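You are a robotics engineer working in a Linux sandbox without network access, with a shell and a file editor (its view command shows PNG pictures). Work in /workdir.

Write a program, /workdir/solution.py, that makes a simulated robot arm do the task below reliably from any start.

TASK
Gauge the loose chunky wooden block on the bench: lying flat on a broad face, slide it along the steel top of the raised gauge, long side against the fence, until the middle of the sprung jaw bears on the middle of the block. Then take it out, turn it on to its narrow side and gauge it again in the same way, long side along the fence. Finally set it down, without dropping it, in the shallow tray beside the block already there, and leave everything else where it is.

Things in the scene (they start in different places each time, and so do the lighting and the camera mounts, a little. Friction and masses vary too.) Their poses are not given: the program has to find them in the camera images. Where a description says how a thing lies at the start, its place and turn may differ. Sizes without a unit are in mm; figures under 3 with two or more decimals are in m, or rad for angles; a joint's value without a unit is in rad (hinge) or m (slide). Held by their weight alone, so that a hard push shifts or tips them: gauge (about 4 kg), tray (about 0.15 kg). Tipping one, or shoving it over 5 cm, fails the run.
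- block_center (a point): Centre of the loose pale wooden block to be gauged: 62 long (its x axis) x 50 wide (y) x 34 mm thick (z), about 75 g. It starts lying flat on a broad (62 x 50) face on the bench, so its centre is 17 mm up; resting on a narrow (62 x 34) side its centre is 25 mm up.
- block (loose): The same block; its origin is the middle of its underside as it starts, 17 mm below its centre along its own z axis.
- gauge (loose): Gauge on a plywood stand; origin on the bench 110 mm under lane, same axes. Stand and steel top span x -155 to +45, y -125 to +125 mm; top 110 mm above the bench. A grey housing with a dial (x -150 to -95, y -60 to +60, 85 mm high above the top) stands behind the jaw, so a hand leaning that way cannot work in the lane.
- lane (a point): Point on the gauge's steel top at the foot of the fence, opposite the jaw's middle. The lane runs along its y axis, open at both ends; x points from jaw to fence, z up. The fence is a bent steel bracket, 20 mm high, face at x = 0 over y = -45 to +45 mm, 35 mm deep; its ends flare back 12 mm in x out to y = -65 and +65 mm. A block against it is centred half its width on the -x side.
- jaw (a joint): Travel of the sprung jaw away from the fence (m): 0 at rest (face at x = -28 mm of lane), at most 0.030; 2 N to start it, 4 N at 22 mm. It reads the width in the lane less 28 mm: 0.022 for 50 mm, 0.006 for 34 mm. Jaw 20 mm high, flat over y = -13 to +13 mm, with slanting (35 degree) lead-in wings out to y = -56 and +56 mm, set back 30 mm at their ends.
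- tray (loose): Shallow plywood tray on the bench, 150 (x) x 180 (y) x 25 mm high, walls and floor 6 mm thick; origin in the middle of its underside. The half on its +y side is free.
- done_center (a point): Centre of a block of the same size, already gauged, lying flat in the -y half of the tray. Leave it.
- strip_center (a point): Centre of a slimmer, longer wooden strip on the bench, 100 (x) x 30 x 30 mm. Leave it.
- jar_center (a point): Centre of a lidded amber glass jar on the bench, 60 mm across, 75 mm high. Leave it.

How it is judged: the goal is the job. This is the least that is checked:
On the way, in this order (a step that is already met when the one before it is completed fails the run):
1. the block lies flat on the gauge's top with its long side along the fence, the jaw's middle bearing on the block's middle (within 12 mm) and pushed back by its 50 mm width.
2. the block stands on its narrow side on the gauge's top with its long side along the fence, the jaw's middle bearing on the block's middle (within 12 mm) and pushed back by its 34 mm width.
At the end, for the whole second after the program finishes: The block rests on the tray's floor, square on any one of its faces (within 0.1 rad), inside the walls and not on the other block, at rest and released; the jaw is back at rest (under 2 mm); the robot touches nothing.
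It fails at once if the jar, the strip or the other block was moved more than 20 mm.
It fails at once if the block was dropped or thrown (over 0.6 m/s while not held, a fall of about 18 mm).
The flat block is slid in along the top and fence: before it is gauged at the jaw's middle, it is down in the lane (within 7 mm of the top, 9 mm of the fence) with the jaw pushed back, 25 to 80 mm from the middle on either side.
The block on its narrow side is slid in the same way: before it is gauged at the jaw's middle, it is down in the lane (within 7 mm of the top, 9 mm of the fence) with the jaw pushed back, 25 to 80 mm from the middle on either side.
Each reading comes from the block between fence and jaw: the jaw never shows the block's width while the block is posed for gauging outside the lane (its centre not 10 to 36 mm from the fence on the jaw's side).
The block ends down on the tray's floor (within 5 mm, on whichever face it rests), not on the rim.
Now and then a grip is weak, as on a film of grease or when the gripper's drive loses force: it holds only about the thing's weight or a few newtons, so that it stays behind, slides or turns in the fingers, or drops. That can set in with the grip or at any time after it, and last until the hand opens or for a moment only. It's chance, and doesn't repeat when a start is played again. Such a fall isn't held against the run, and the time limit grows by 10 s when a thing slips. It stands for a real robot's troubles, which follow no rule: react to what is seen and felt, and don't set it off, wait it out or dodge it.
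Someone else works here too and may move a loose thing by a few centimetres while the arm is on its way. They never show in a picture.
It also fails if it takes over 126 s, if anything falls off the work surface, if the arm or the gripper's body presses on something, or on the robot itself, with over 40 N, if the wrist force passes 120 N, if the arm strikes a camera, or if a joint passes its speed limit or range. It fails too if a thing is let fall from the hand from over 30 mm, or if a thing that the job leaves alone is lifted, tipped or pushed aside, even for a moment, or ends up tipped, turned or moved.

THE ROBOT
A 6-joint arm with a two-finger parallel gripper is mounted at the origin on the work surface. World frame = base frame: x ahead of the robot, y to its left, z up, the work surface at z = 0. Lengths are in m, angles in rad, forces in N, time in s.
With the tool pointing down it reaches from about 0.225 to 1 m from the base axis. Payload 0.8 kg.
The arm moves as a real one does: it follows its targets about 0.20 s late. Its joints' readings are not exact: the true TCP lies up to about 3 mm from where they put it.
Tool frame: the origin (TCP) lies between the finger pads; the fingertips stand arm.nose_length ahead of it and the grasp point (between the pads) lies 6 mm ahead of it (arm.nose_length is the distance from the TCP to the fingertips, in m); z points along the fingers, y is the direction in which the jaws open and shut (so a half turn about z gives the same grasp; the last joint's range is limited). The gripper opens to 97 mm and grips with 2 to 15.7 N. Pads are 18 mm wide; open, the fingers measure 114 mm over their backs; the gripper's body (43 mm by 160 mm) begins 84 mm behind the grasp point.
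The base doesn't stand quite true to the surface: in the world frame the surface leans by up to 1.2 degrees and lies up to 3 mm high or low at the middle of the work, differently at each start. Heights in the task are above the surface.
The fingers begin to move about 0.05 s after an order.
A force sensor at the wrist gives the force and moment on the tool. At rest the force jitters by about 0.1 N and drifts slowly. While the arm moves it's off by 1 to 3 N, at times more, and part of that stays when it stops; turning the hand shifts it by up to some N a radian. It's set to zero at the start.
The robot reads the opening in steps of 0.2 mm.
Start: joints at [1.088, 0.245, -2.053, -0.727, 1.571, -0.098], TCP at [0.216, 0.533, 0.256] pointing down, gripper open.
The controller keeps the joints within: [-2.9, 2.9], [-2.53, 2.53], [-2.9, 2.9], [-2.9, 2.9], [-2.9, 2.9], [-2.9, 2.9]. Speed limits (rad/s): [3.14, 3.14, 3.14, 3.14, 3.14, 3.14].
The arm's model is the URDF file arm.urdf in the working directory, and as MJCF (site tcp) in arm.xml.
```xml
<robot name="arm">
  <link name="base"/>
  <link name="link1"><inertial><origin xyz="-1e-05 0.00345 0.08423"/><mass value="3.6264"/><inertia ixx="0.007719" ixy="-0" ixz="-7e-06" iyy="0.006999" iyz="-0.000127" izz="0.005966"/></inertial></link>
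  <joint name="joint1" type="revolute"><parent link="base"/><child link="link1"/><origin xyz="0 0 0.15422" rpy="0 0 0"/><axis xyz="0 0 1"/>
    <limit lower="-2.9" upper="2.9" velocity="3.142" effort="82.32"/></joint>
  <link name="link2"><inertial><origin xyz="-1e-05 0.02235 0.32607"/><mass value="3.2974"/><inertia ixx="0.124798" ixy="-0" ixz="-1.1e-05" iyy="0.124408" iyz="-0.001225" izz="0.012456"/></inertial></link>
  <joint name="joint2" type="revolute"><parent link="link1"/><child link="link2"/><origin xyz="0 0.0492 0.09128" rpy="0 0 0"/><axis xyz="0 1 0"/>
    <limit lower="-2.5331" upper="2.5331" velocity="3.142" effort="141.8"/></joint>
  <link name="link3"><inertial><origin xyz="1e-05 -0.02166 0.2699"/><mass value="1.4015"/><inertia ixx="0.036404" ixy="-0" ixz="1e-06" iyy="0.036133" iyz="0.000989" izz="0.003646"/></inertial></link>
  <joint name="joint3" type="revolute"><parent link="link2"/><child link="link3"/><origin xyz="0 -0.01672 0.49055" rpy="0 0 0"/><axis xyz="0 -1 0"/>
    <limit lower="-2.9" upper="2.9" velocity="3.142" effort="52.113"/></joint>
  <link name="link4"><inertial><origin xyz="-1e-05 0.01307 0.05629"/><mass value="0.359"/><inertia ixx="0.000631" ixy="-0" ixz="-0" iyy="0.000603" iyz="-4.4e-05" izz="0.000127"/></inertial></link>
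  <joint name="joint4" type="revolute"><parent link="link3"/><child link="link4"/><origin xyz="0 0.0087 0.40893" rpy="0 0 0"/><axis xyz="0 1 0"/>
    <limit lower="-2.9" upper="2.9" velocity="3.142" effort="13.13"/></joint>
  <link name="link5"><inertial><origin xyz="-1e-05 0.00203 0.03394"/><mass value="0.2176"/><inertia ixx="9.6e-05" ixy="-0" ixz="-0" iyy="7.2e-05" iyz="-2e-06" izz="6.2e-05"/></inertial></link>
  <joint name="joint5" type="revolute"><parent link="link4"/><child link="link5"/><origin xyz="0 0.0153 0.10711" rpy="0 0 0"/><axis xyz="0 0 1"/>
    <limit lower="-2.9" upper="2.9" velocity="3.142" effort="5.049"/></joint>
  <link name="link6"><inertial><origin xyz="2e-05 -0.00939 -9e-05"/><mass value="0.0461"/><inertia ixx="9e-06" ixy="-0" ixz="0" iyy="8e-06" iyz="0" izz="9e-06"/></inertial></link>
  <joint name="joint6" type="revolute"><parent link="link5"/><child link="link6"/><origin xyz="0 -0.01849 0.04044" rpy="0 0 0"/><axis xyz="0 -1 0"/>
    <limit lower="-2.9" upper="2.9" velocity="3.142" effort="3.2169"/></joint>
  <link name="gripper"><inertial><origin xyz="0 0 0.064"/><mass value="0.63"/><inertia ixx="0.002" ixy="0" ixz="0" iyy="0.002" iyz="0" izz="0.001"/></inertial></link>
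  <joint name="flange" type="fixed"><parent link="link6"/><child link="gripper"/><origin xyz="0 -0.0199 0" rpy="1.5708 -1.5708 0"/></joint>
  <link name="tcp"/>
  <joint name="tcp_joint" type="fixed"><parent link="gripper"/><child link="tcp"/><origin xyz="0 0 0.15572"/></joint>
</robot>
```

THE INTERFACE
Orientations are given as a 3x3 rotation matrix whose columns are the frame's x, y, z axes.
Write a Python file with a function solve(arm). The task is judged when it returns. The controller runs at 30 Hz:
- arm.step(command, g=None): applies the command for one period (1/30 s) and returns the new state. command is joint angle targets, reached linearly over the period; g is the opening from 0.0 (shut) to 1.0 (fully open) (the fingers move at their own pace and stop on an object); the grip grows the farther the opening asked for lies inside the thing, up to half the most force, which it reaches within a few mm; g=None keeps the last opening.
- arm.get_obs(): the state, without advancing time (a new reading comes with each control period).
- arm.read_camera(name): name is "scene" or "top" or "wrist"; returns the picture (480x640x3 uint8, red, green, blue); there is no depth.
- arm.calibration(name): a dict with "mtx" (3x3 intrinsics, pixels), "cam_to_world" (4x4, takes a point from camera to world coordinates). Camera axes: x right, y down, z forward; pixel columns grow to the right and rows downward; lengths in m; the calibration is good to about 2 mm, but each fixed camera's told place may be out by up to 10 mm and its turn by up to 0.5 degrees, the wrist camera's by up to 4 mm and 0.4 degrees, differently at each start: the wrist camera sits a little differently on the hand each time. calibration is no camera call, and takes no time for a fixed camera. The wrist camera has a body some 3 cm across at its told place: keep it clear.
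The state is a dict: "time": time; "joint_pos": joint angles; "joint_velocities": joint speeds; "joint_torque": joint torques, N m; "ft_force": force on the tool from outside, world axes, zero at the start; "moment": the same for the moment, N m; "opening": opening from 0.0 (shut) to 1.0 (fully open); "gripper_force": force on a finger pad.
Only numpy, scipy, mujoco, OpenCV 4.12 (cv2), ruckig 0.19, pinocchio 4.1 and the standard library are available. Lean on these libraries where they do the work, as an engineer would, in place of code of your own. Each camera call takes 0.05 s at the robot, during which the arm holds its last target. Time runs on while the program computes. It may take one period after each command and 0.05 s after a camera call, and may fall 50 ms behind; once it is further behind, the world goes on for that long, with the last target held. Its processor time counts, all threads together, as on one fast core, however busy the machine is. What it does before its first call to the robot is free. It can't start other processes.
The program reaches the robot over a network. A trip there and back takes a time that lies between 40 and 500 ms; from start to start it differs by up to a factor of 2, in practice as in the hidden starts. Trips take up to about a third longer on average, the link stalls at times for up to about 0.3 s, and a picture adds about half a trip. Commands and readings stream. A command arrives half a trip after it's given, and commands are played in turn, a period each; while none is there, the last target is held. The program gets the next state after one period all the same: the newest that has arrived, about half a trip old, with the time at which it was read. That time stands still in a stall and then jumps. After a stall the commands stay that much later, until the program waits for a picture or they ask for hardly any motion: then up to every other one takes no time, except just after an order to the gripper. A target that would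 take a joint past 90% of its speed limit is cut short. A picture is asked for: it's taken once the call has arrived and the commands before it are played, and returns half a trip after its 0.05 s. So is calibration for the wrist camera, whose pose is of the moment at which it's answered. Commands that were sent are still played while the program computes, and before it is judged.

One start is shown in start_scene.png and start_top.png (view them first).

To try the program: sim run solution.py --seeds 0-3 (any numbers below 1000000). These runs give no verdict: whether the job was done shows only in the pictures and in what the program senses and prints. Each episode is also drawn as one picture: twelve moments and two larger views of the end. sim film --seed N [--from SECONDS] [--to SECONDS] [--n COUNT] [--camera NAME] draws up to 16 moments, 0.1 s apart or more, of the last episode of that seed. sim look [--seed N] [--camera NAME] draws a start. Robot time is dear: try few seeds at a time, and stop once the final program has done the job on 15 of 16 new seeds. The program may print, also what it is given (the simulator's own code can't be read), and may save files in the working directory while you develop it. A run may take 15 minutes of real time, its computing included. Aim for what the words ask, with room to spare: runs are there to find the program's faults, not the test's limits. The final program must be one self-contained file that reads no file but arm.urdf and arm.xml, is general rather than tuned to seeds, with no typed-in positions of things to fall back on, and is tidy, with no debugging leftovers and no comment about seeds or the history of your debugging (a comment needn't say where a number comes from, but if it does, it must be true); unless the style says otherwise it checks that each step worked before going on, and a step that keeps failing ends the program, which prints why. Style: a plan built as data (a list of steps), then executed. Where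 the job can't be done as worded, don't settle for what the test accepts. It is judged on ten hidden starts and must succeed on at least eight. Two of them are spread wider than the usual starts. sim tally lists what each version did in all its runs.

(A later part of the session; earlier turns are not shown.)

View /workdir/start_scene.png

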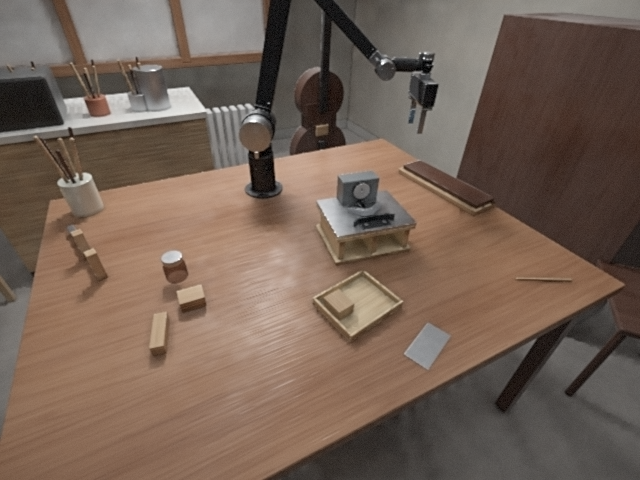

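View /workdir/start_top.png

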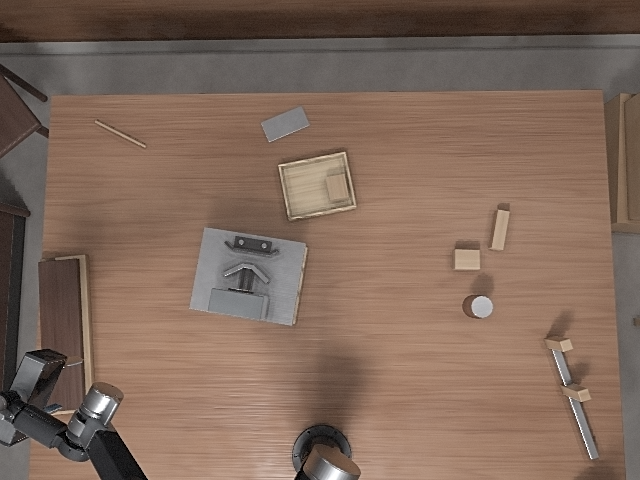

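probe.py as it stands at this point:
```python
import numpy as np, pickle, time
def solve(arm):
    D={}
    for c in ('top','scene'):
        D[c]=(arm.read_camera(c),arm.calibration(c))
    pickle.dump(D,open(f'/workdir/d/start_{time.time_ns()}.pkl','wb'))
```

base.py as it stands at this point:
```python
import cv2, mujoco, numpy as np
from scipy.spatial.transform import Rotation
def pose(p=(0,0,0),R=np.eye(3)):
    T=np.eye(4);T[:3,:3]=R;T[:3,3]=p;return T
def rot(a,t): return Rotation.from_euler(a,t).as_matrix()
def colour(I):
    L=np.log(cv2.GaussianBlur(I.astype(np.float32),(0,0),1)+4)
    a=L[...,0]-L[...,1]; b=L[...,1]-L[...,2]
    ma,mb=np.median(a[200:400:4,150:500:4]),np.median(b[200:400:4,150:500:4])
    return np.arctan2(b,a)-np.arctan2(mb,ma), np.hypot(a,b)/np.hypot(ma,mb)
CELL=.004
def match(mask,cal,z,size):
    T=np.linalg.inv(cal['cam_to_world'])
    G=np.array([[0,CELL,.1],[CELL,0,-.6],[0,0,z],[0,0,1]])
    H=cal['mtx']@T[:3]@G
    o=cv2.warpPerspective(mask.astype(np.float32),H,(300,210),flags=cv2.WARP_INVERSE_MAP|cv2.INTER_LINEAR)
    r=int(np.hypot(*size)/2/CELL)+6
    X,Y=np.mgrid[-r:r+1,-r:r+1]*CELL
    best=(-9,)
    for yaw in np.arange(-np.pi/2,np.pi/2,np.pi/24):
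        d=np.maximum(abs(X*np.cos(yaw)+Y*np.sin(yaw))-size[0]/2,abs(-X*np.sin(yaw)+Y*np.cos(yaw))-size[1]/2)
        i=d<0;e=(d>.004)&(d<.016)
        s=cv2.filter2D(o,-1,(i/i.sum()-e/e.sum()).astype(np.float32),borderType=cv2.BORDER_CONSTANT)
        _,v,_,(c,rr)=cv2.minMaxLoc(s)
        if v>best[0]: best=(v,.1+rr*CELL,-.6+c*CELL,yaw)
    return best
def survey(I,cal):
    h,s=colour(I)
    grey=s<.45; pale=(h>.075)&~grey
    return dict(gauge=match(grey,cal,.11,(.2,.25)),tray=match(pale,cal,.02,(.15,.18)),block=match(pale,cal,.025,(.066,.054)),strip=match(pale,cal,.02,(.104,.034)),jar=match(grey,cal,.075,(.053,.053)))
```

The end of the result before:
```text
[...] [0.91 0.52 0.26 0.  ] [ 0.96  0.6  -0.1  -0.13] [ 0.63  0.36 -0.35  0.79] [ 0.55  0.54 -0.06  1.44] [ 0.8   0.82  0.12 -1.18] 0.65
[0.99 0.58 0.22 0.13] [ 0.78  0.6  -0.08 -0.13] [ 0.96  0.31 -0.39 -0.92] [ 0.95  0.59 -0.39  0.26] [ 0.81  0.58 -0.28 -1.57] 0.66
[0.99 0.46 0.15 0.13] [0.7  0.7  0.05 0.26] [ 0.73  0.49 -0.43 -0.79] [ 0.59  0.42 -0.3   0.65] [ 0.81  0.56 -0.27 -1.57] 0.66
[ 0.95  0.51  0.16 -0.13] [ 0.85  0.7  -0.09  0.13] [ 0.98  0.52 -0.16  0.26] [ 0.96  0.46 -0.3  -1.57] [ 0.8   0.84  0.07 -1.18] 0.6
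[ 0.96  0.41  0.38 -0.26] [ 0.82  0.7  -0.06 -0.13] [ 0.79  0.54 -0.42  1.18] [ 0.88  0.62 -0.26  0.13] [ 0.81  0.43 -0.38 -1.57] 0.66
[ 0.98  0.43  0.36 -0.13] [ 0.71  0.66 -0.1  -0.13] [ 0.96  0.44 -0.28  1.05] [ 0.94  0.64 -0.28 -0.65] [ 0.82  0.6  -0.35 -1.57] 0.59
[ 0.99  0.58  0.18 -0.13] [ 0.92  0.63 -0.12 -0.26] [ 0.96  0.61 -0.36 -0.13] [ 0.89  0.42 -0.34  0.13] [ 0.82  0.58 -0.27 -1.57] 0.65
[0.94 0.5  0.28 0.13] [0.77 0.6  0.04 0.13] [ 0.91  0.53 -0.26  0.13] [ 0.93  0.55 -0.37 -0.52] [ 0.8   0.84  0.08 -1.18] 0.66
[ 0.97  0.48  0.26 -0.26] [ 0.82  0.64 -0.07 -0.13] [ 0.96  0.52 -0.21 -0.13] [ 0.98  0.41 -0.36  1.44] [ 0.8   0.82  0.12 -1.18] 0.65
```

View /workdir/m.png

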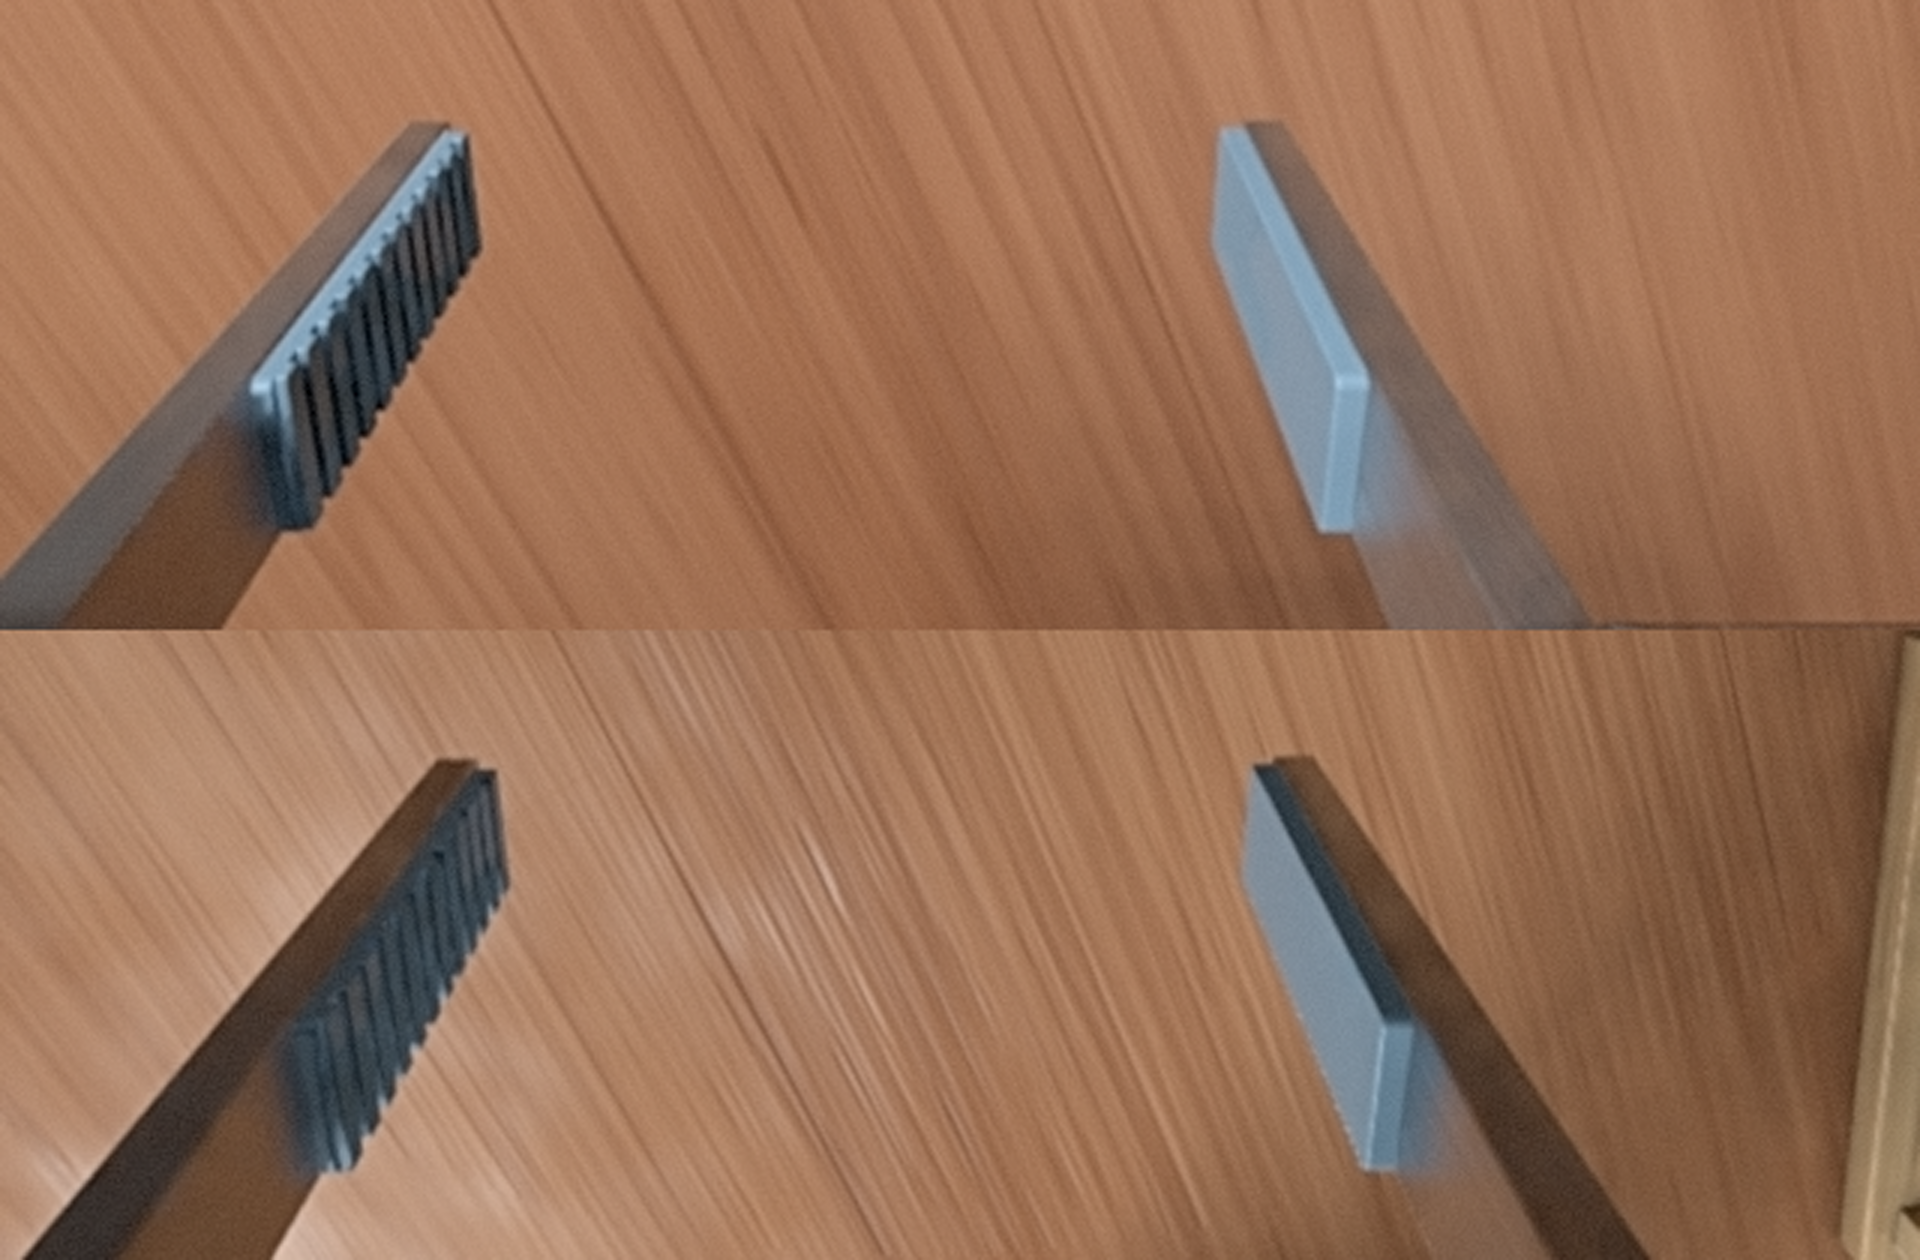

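```bash
cd /workdir; python - <<'E'
from base import *
import pickle,glob
F=sorted(glob.glob('d/start_*'))
O=[]
for k in (1,7,9,11):
    I=pickle.load(open(F[k],'rb'))['top'][0]
    h,s=colour(I)
    g=lambda x:np.repeat(np.clip(x,0,255).astype(np.uint8)[...,None],3,2)
    O.append(np.hstack([I[...,::-1],g(128+600*h),g(255*((h>.075)&(s>.45)))])[80:])
cv2.imwrite('m.png',np.vstack(O))
E
```

View /workdir/m.png

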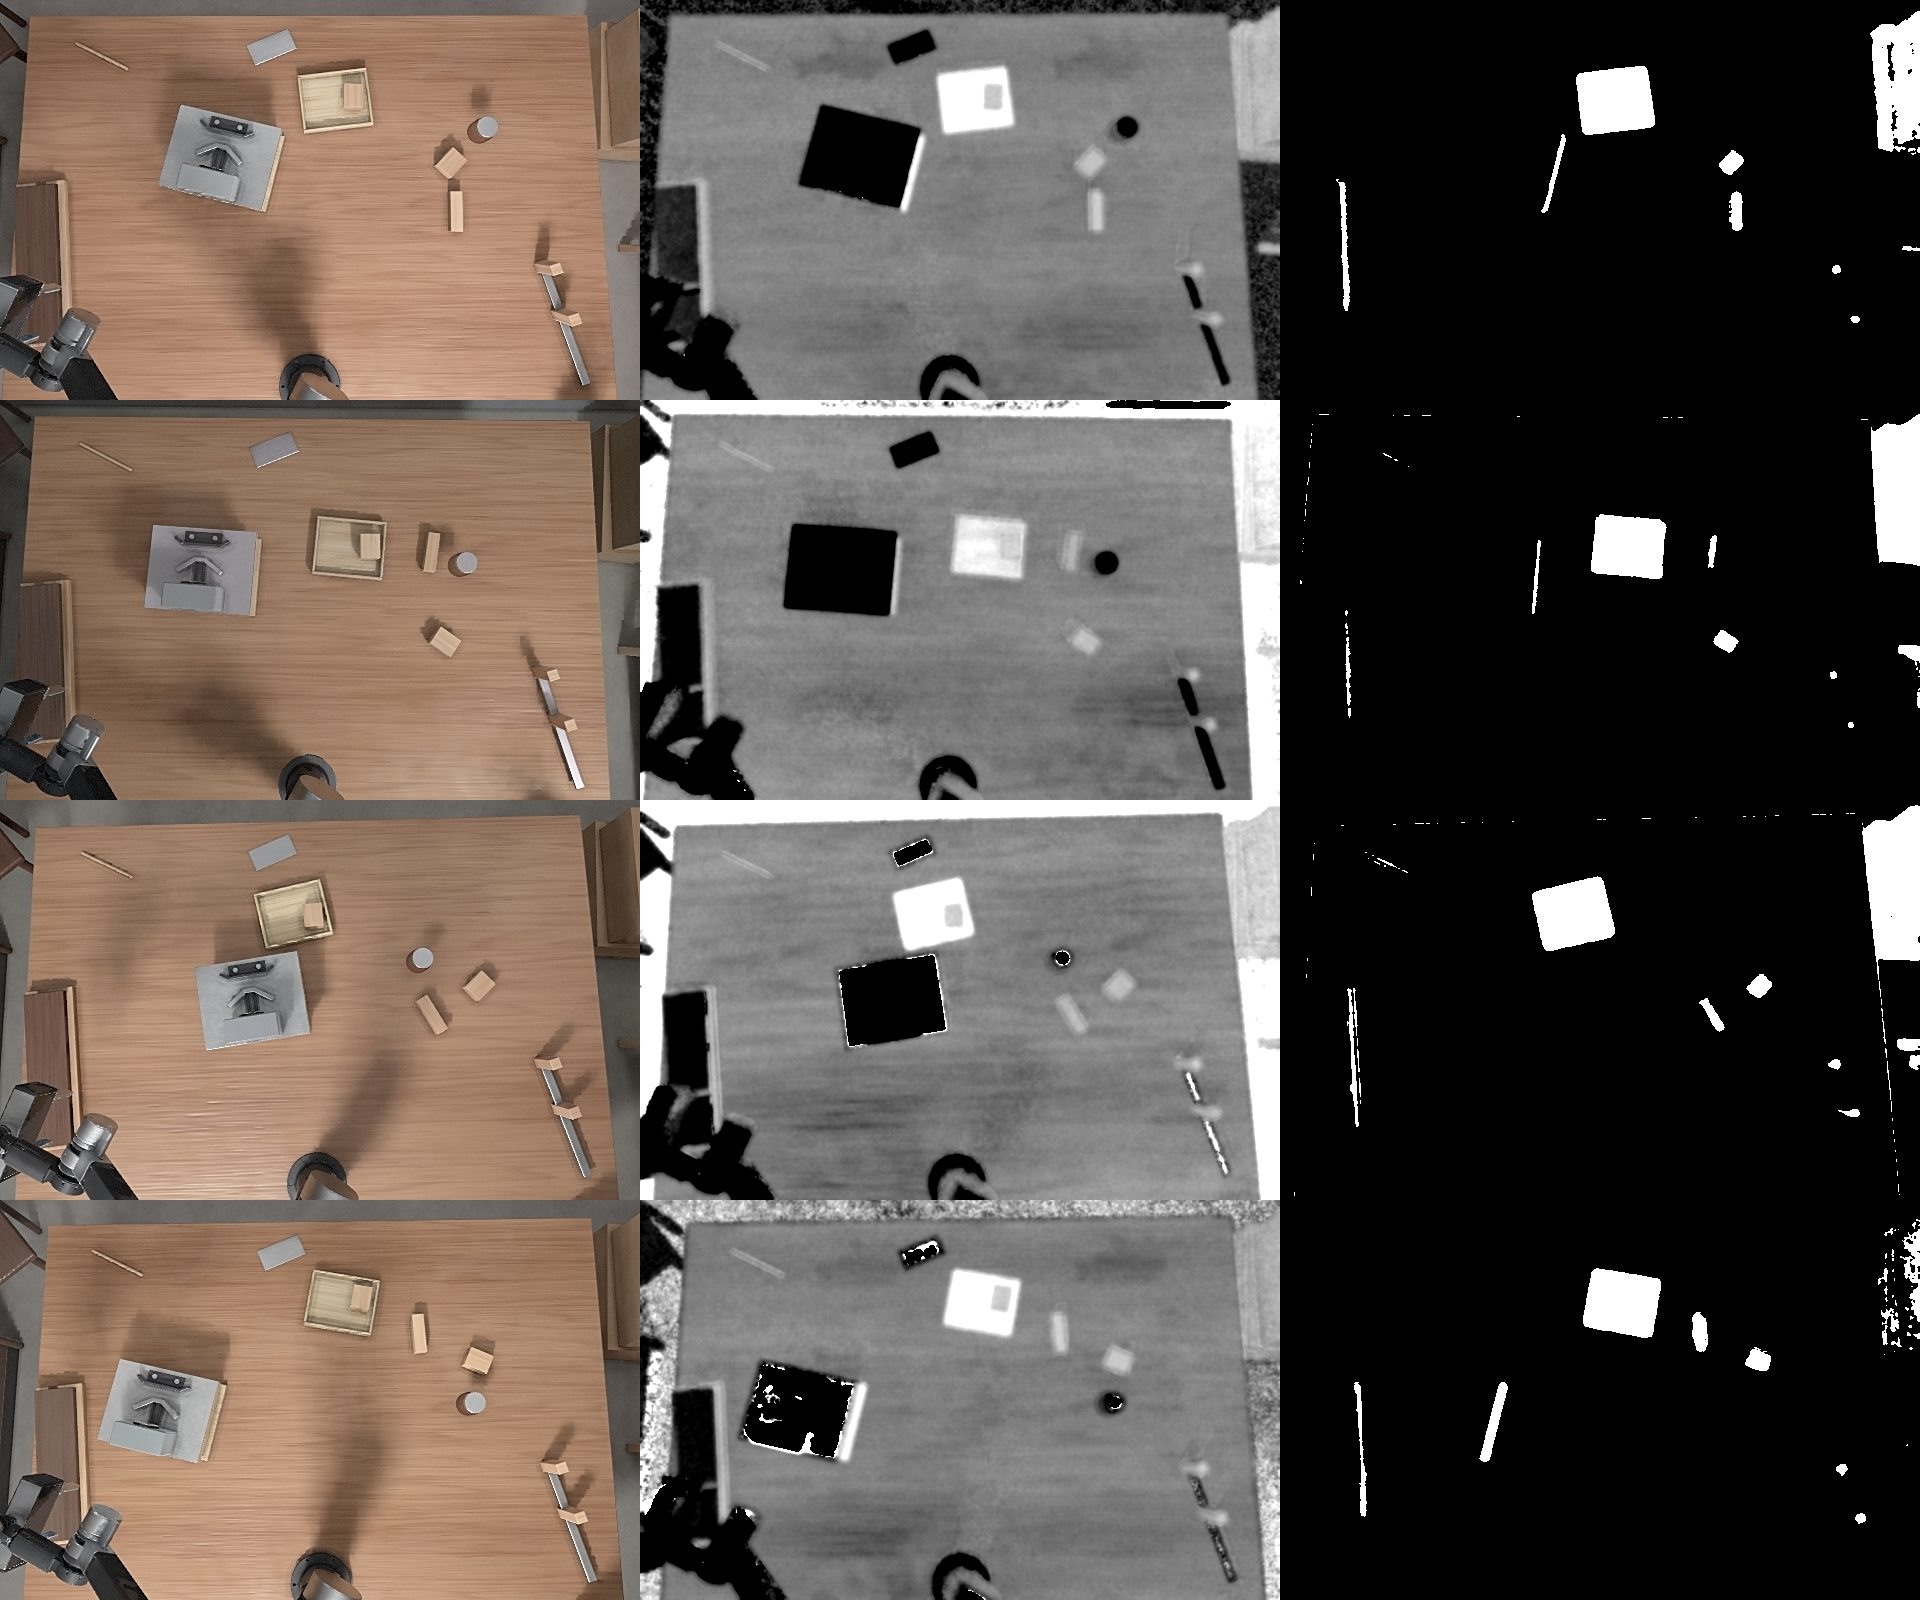

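```bash
cd /workdir; sed -i 's/pale=(h>.075)&~grey/pale=np.clip(h\/.08,0,1)*~grey/' base.py; cat > p2body.py <<'E'
import pickle,time
m=mujoco.MjModel.from_xml_path('arm.xml');d=mujoco.MjData(m)
def fk(q):
    d.qpos[:]=q;mujoco.mj_kinematics(m,d);return pose(d.site_xpos[0],d.site_xmat[0].reshape(3,3))
def ik(T,q):
    q=q.copy();J=np.zeros((6,6))
    for _ in range(100):
        C=fk(q);e=np.r_[T[:3,3]-C[:3,3],Rotation.from_matrix(T[:3,:3]@C[:3,:3].T).as_rotvec()]
        if abs(e).max()<1e-5:break
        mujoco.mj_comPos(m,d);mujoco.mj_jacSite(m,d,J[:3],J[3:],0)
        dq=np.linalg.solve(J.T@J+1e-5*np.eye(6),J.T@e);q+=dq*min(1,.3/abs(dq).max())
    return q
def hand(yaw,lean): return rot('z',yaw)@rot('y',lean)@np.diag([1,-1,-1.])
def solve(arm):
    log=[];pics=[]
    o=arm.get_obs();st={'q':o['joint_pos'].copy()}
    def step(q,g=None):
        st['q']=q;o=arm.step(q,g);log.append((q.copy(),g,o));return o
    def wait(t,g=None):
        for _ in range(int(t*30)):o=step(st['q'],g)
        return o
    def mj(T,t):
        q0=st['q'];q1=ik(T,q0);n=int(t*30)
        for s in np.arange(1,n+1)/n: step(q0+(q1-q0)*s**3*(10-15*s+6*s*s))
    def ml(T,t,lin=False):
        A=fk(st['q']);n=int(t*30);w=Rotation.from_matrix(T[:3,:3]@A[:3,:3].T).as_rotvec()
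        for s in np.arange(1,n+1)/n:
            if not lin:s=s**3*(10-15*s+6*s*s)
            step(ik(pose(A[:3,3]+s*(T[:3,3]-A[:3,3]),Rotation.from_rotvec(w*s).as_matrix()@A[:3,:3]),st['q']))
    def pic(tag,cams=('wrist',)):
        wait(.7)
        for c in cams: pics.append((tag,c,arm.read_camera(c),arm.calibration(c),arm.get_obs()))
    pic('start',('top','wrist'))
    S=survey(pics[0][2],pics[0][3]);print(S)
    _,x,y,gy=S['gauge'];lane=np.array([x,y,.11])+rot('z',gy)@[.055,0,0];G=pose(lane,rot('z',gy))
    _,x,y,ty=S['tray'];tr=np.array([x,y,0])
    _,x,y,by=S['block'];b=np.array([x,y,.017])
    by=(by)%np.pi-np.pi/2
    L=np.radians(-20)
    mj(G@pose([-.025,0,.14],hand(0,L)),2);pic('gauge')
    mj(pose(b+[0,0,.2],hand(by,L)),2.5)
    R=hand(by,L)
    ml(pose(b+[0,0,.12],hand(by,0)),1);pic('blockV')
    ml(pose(b+[0,0,.005]-R[:,2]*.09,R),1);pic('block')
    ml(pose(b+[0,0,.012]-R[:,2]*.006,R),1.5);pic('pre')
    wait(1.,.55);wait(1.,0.);pic('grip')
    ml(pose(b+[0,0,.24],R),2);pic('held')
    mj(G@pose([-.03,-.09,.11],hand(0,L)),2.5);pic('hover',('wrist','scene','top'))
    ml(G@pose([-.03,-.09,.11],hand(0,L+np.pi/2)),3);pic('turned',('wrist','scene'))
    ml(G@pose([-.03,-.09,.15],hand(0,L)),3)
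    mj(pose(tr+[0,.04,.26],hand(ty,L)),2)
    ml(pose(tr+[0,.04,.14],hand(ty,L)),1);pic('tray')
    ml(pose(tr+[0,.04,.26],hand(ty,L)),1)
    mj(pose(b+[0,0,.24],R),2)
    ml(pose(b+[0,0,.018]-R[:,2]*.006,R),2);wait(.7)
    ml(pose(b+[0,0,.008]-R[:,2]*.006,R),2.5,True);wait(1)
    wait(1,1.)
    pickle.dump((S,log,pics),open(f'/workdir/d/p2_{time.time_ns()}.pkl','wb'))
E
cat base.py p2body.py > probe.py; sim run probe.py --seeds 6-7
```

```text
seed 6: ran (50.71 s, 0.26 s of it while the program computed)
  peaks (forces smoothed over 0.04 s; joint_speed as a share of its limit): {'wrist_N': 15.72, 'joint_speed': 0.44}
  printed:
    {'gauge': (0.9099481701850891, 0.524, 0.252, np.float64(-0.1308996938995739)), 'tray': (0.7158156037330627, 0.596, -0.10399999999999998, np.float64(-0.1308996938995739)), 'block': (0.7481833100318909, 0.36, -0.348, np.float64(0.9162978572970246)), 'strip': (0.6553530693054199, 0.588, -0.31599999999999995, np.float64(-0.2617993877991487)), 'jar': (0.8018612265586853, 0.82, 0.11599999999999999, np.float64(-1.1780972450961722))}
seed 7: ran (51.73 s, 0.25 s of it while the program computed)
  peaks (forces smoothed over 0.04 s; joint_speed as a share of its limit): {'wrist_N': 15.32, 'joint_speed': 0.39}
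  printed:
    {'gauge': (0.9898963570594788, 0.46399999999999997, 0.32800000000000007, np.float64(-0.1308996938995739)), 'tray': (0.7803598642349243, 0.64, -0.14799999999999996, np.float64(0.13089969389957568)), 'block': (0.8624109625816345, 0.41200000000000003, -0.40399999999999997, np.float64(0.26179938779915046)), 'strip': (0.7162371873855591, 0.5, 0.20000000000000007, np.float64(-0.1308996938995739)), 'jar': (0.8013760447502136, 0.82, 0.11599999999999999, np.float64(-1.1780972450961722))}
seed 6 drawn, picture: /workdir/pics/film_18_6.png
seed 7 drawn, picture: /workdir/pics/film_18_7.png
2 run
```

```bash
cd /workdir; python - <<'E'
import pickle,glob,cv2,numpy as np
for k,f in enumerate(sorted(glob.glob('d/p2_*'))):
    S,log,pics=pickle.load(open(f,'rb'))
    I=[cv2.putText(p[2][...,::-1].copy(),p[0],(10,20),0,.7,(255,255,255),2) for p in pics if p[0]!='start' and p[1]!='top']
    print(len(I))
    cv2.imwrite(f'm{k}.png',np.vstack([np.hstack((I+I)[i:i+3]) for i in (0,3,6,9)]))
E
```

View /workdir/m0.png

View /workdir/m1.png

View /workdir/pics/film_18_6.png

```text
11
11
```

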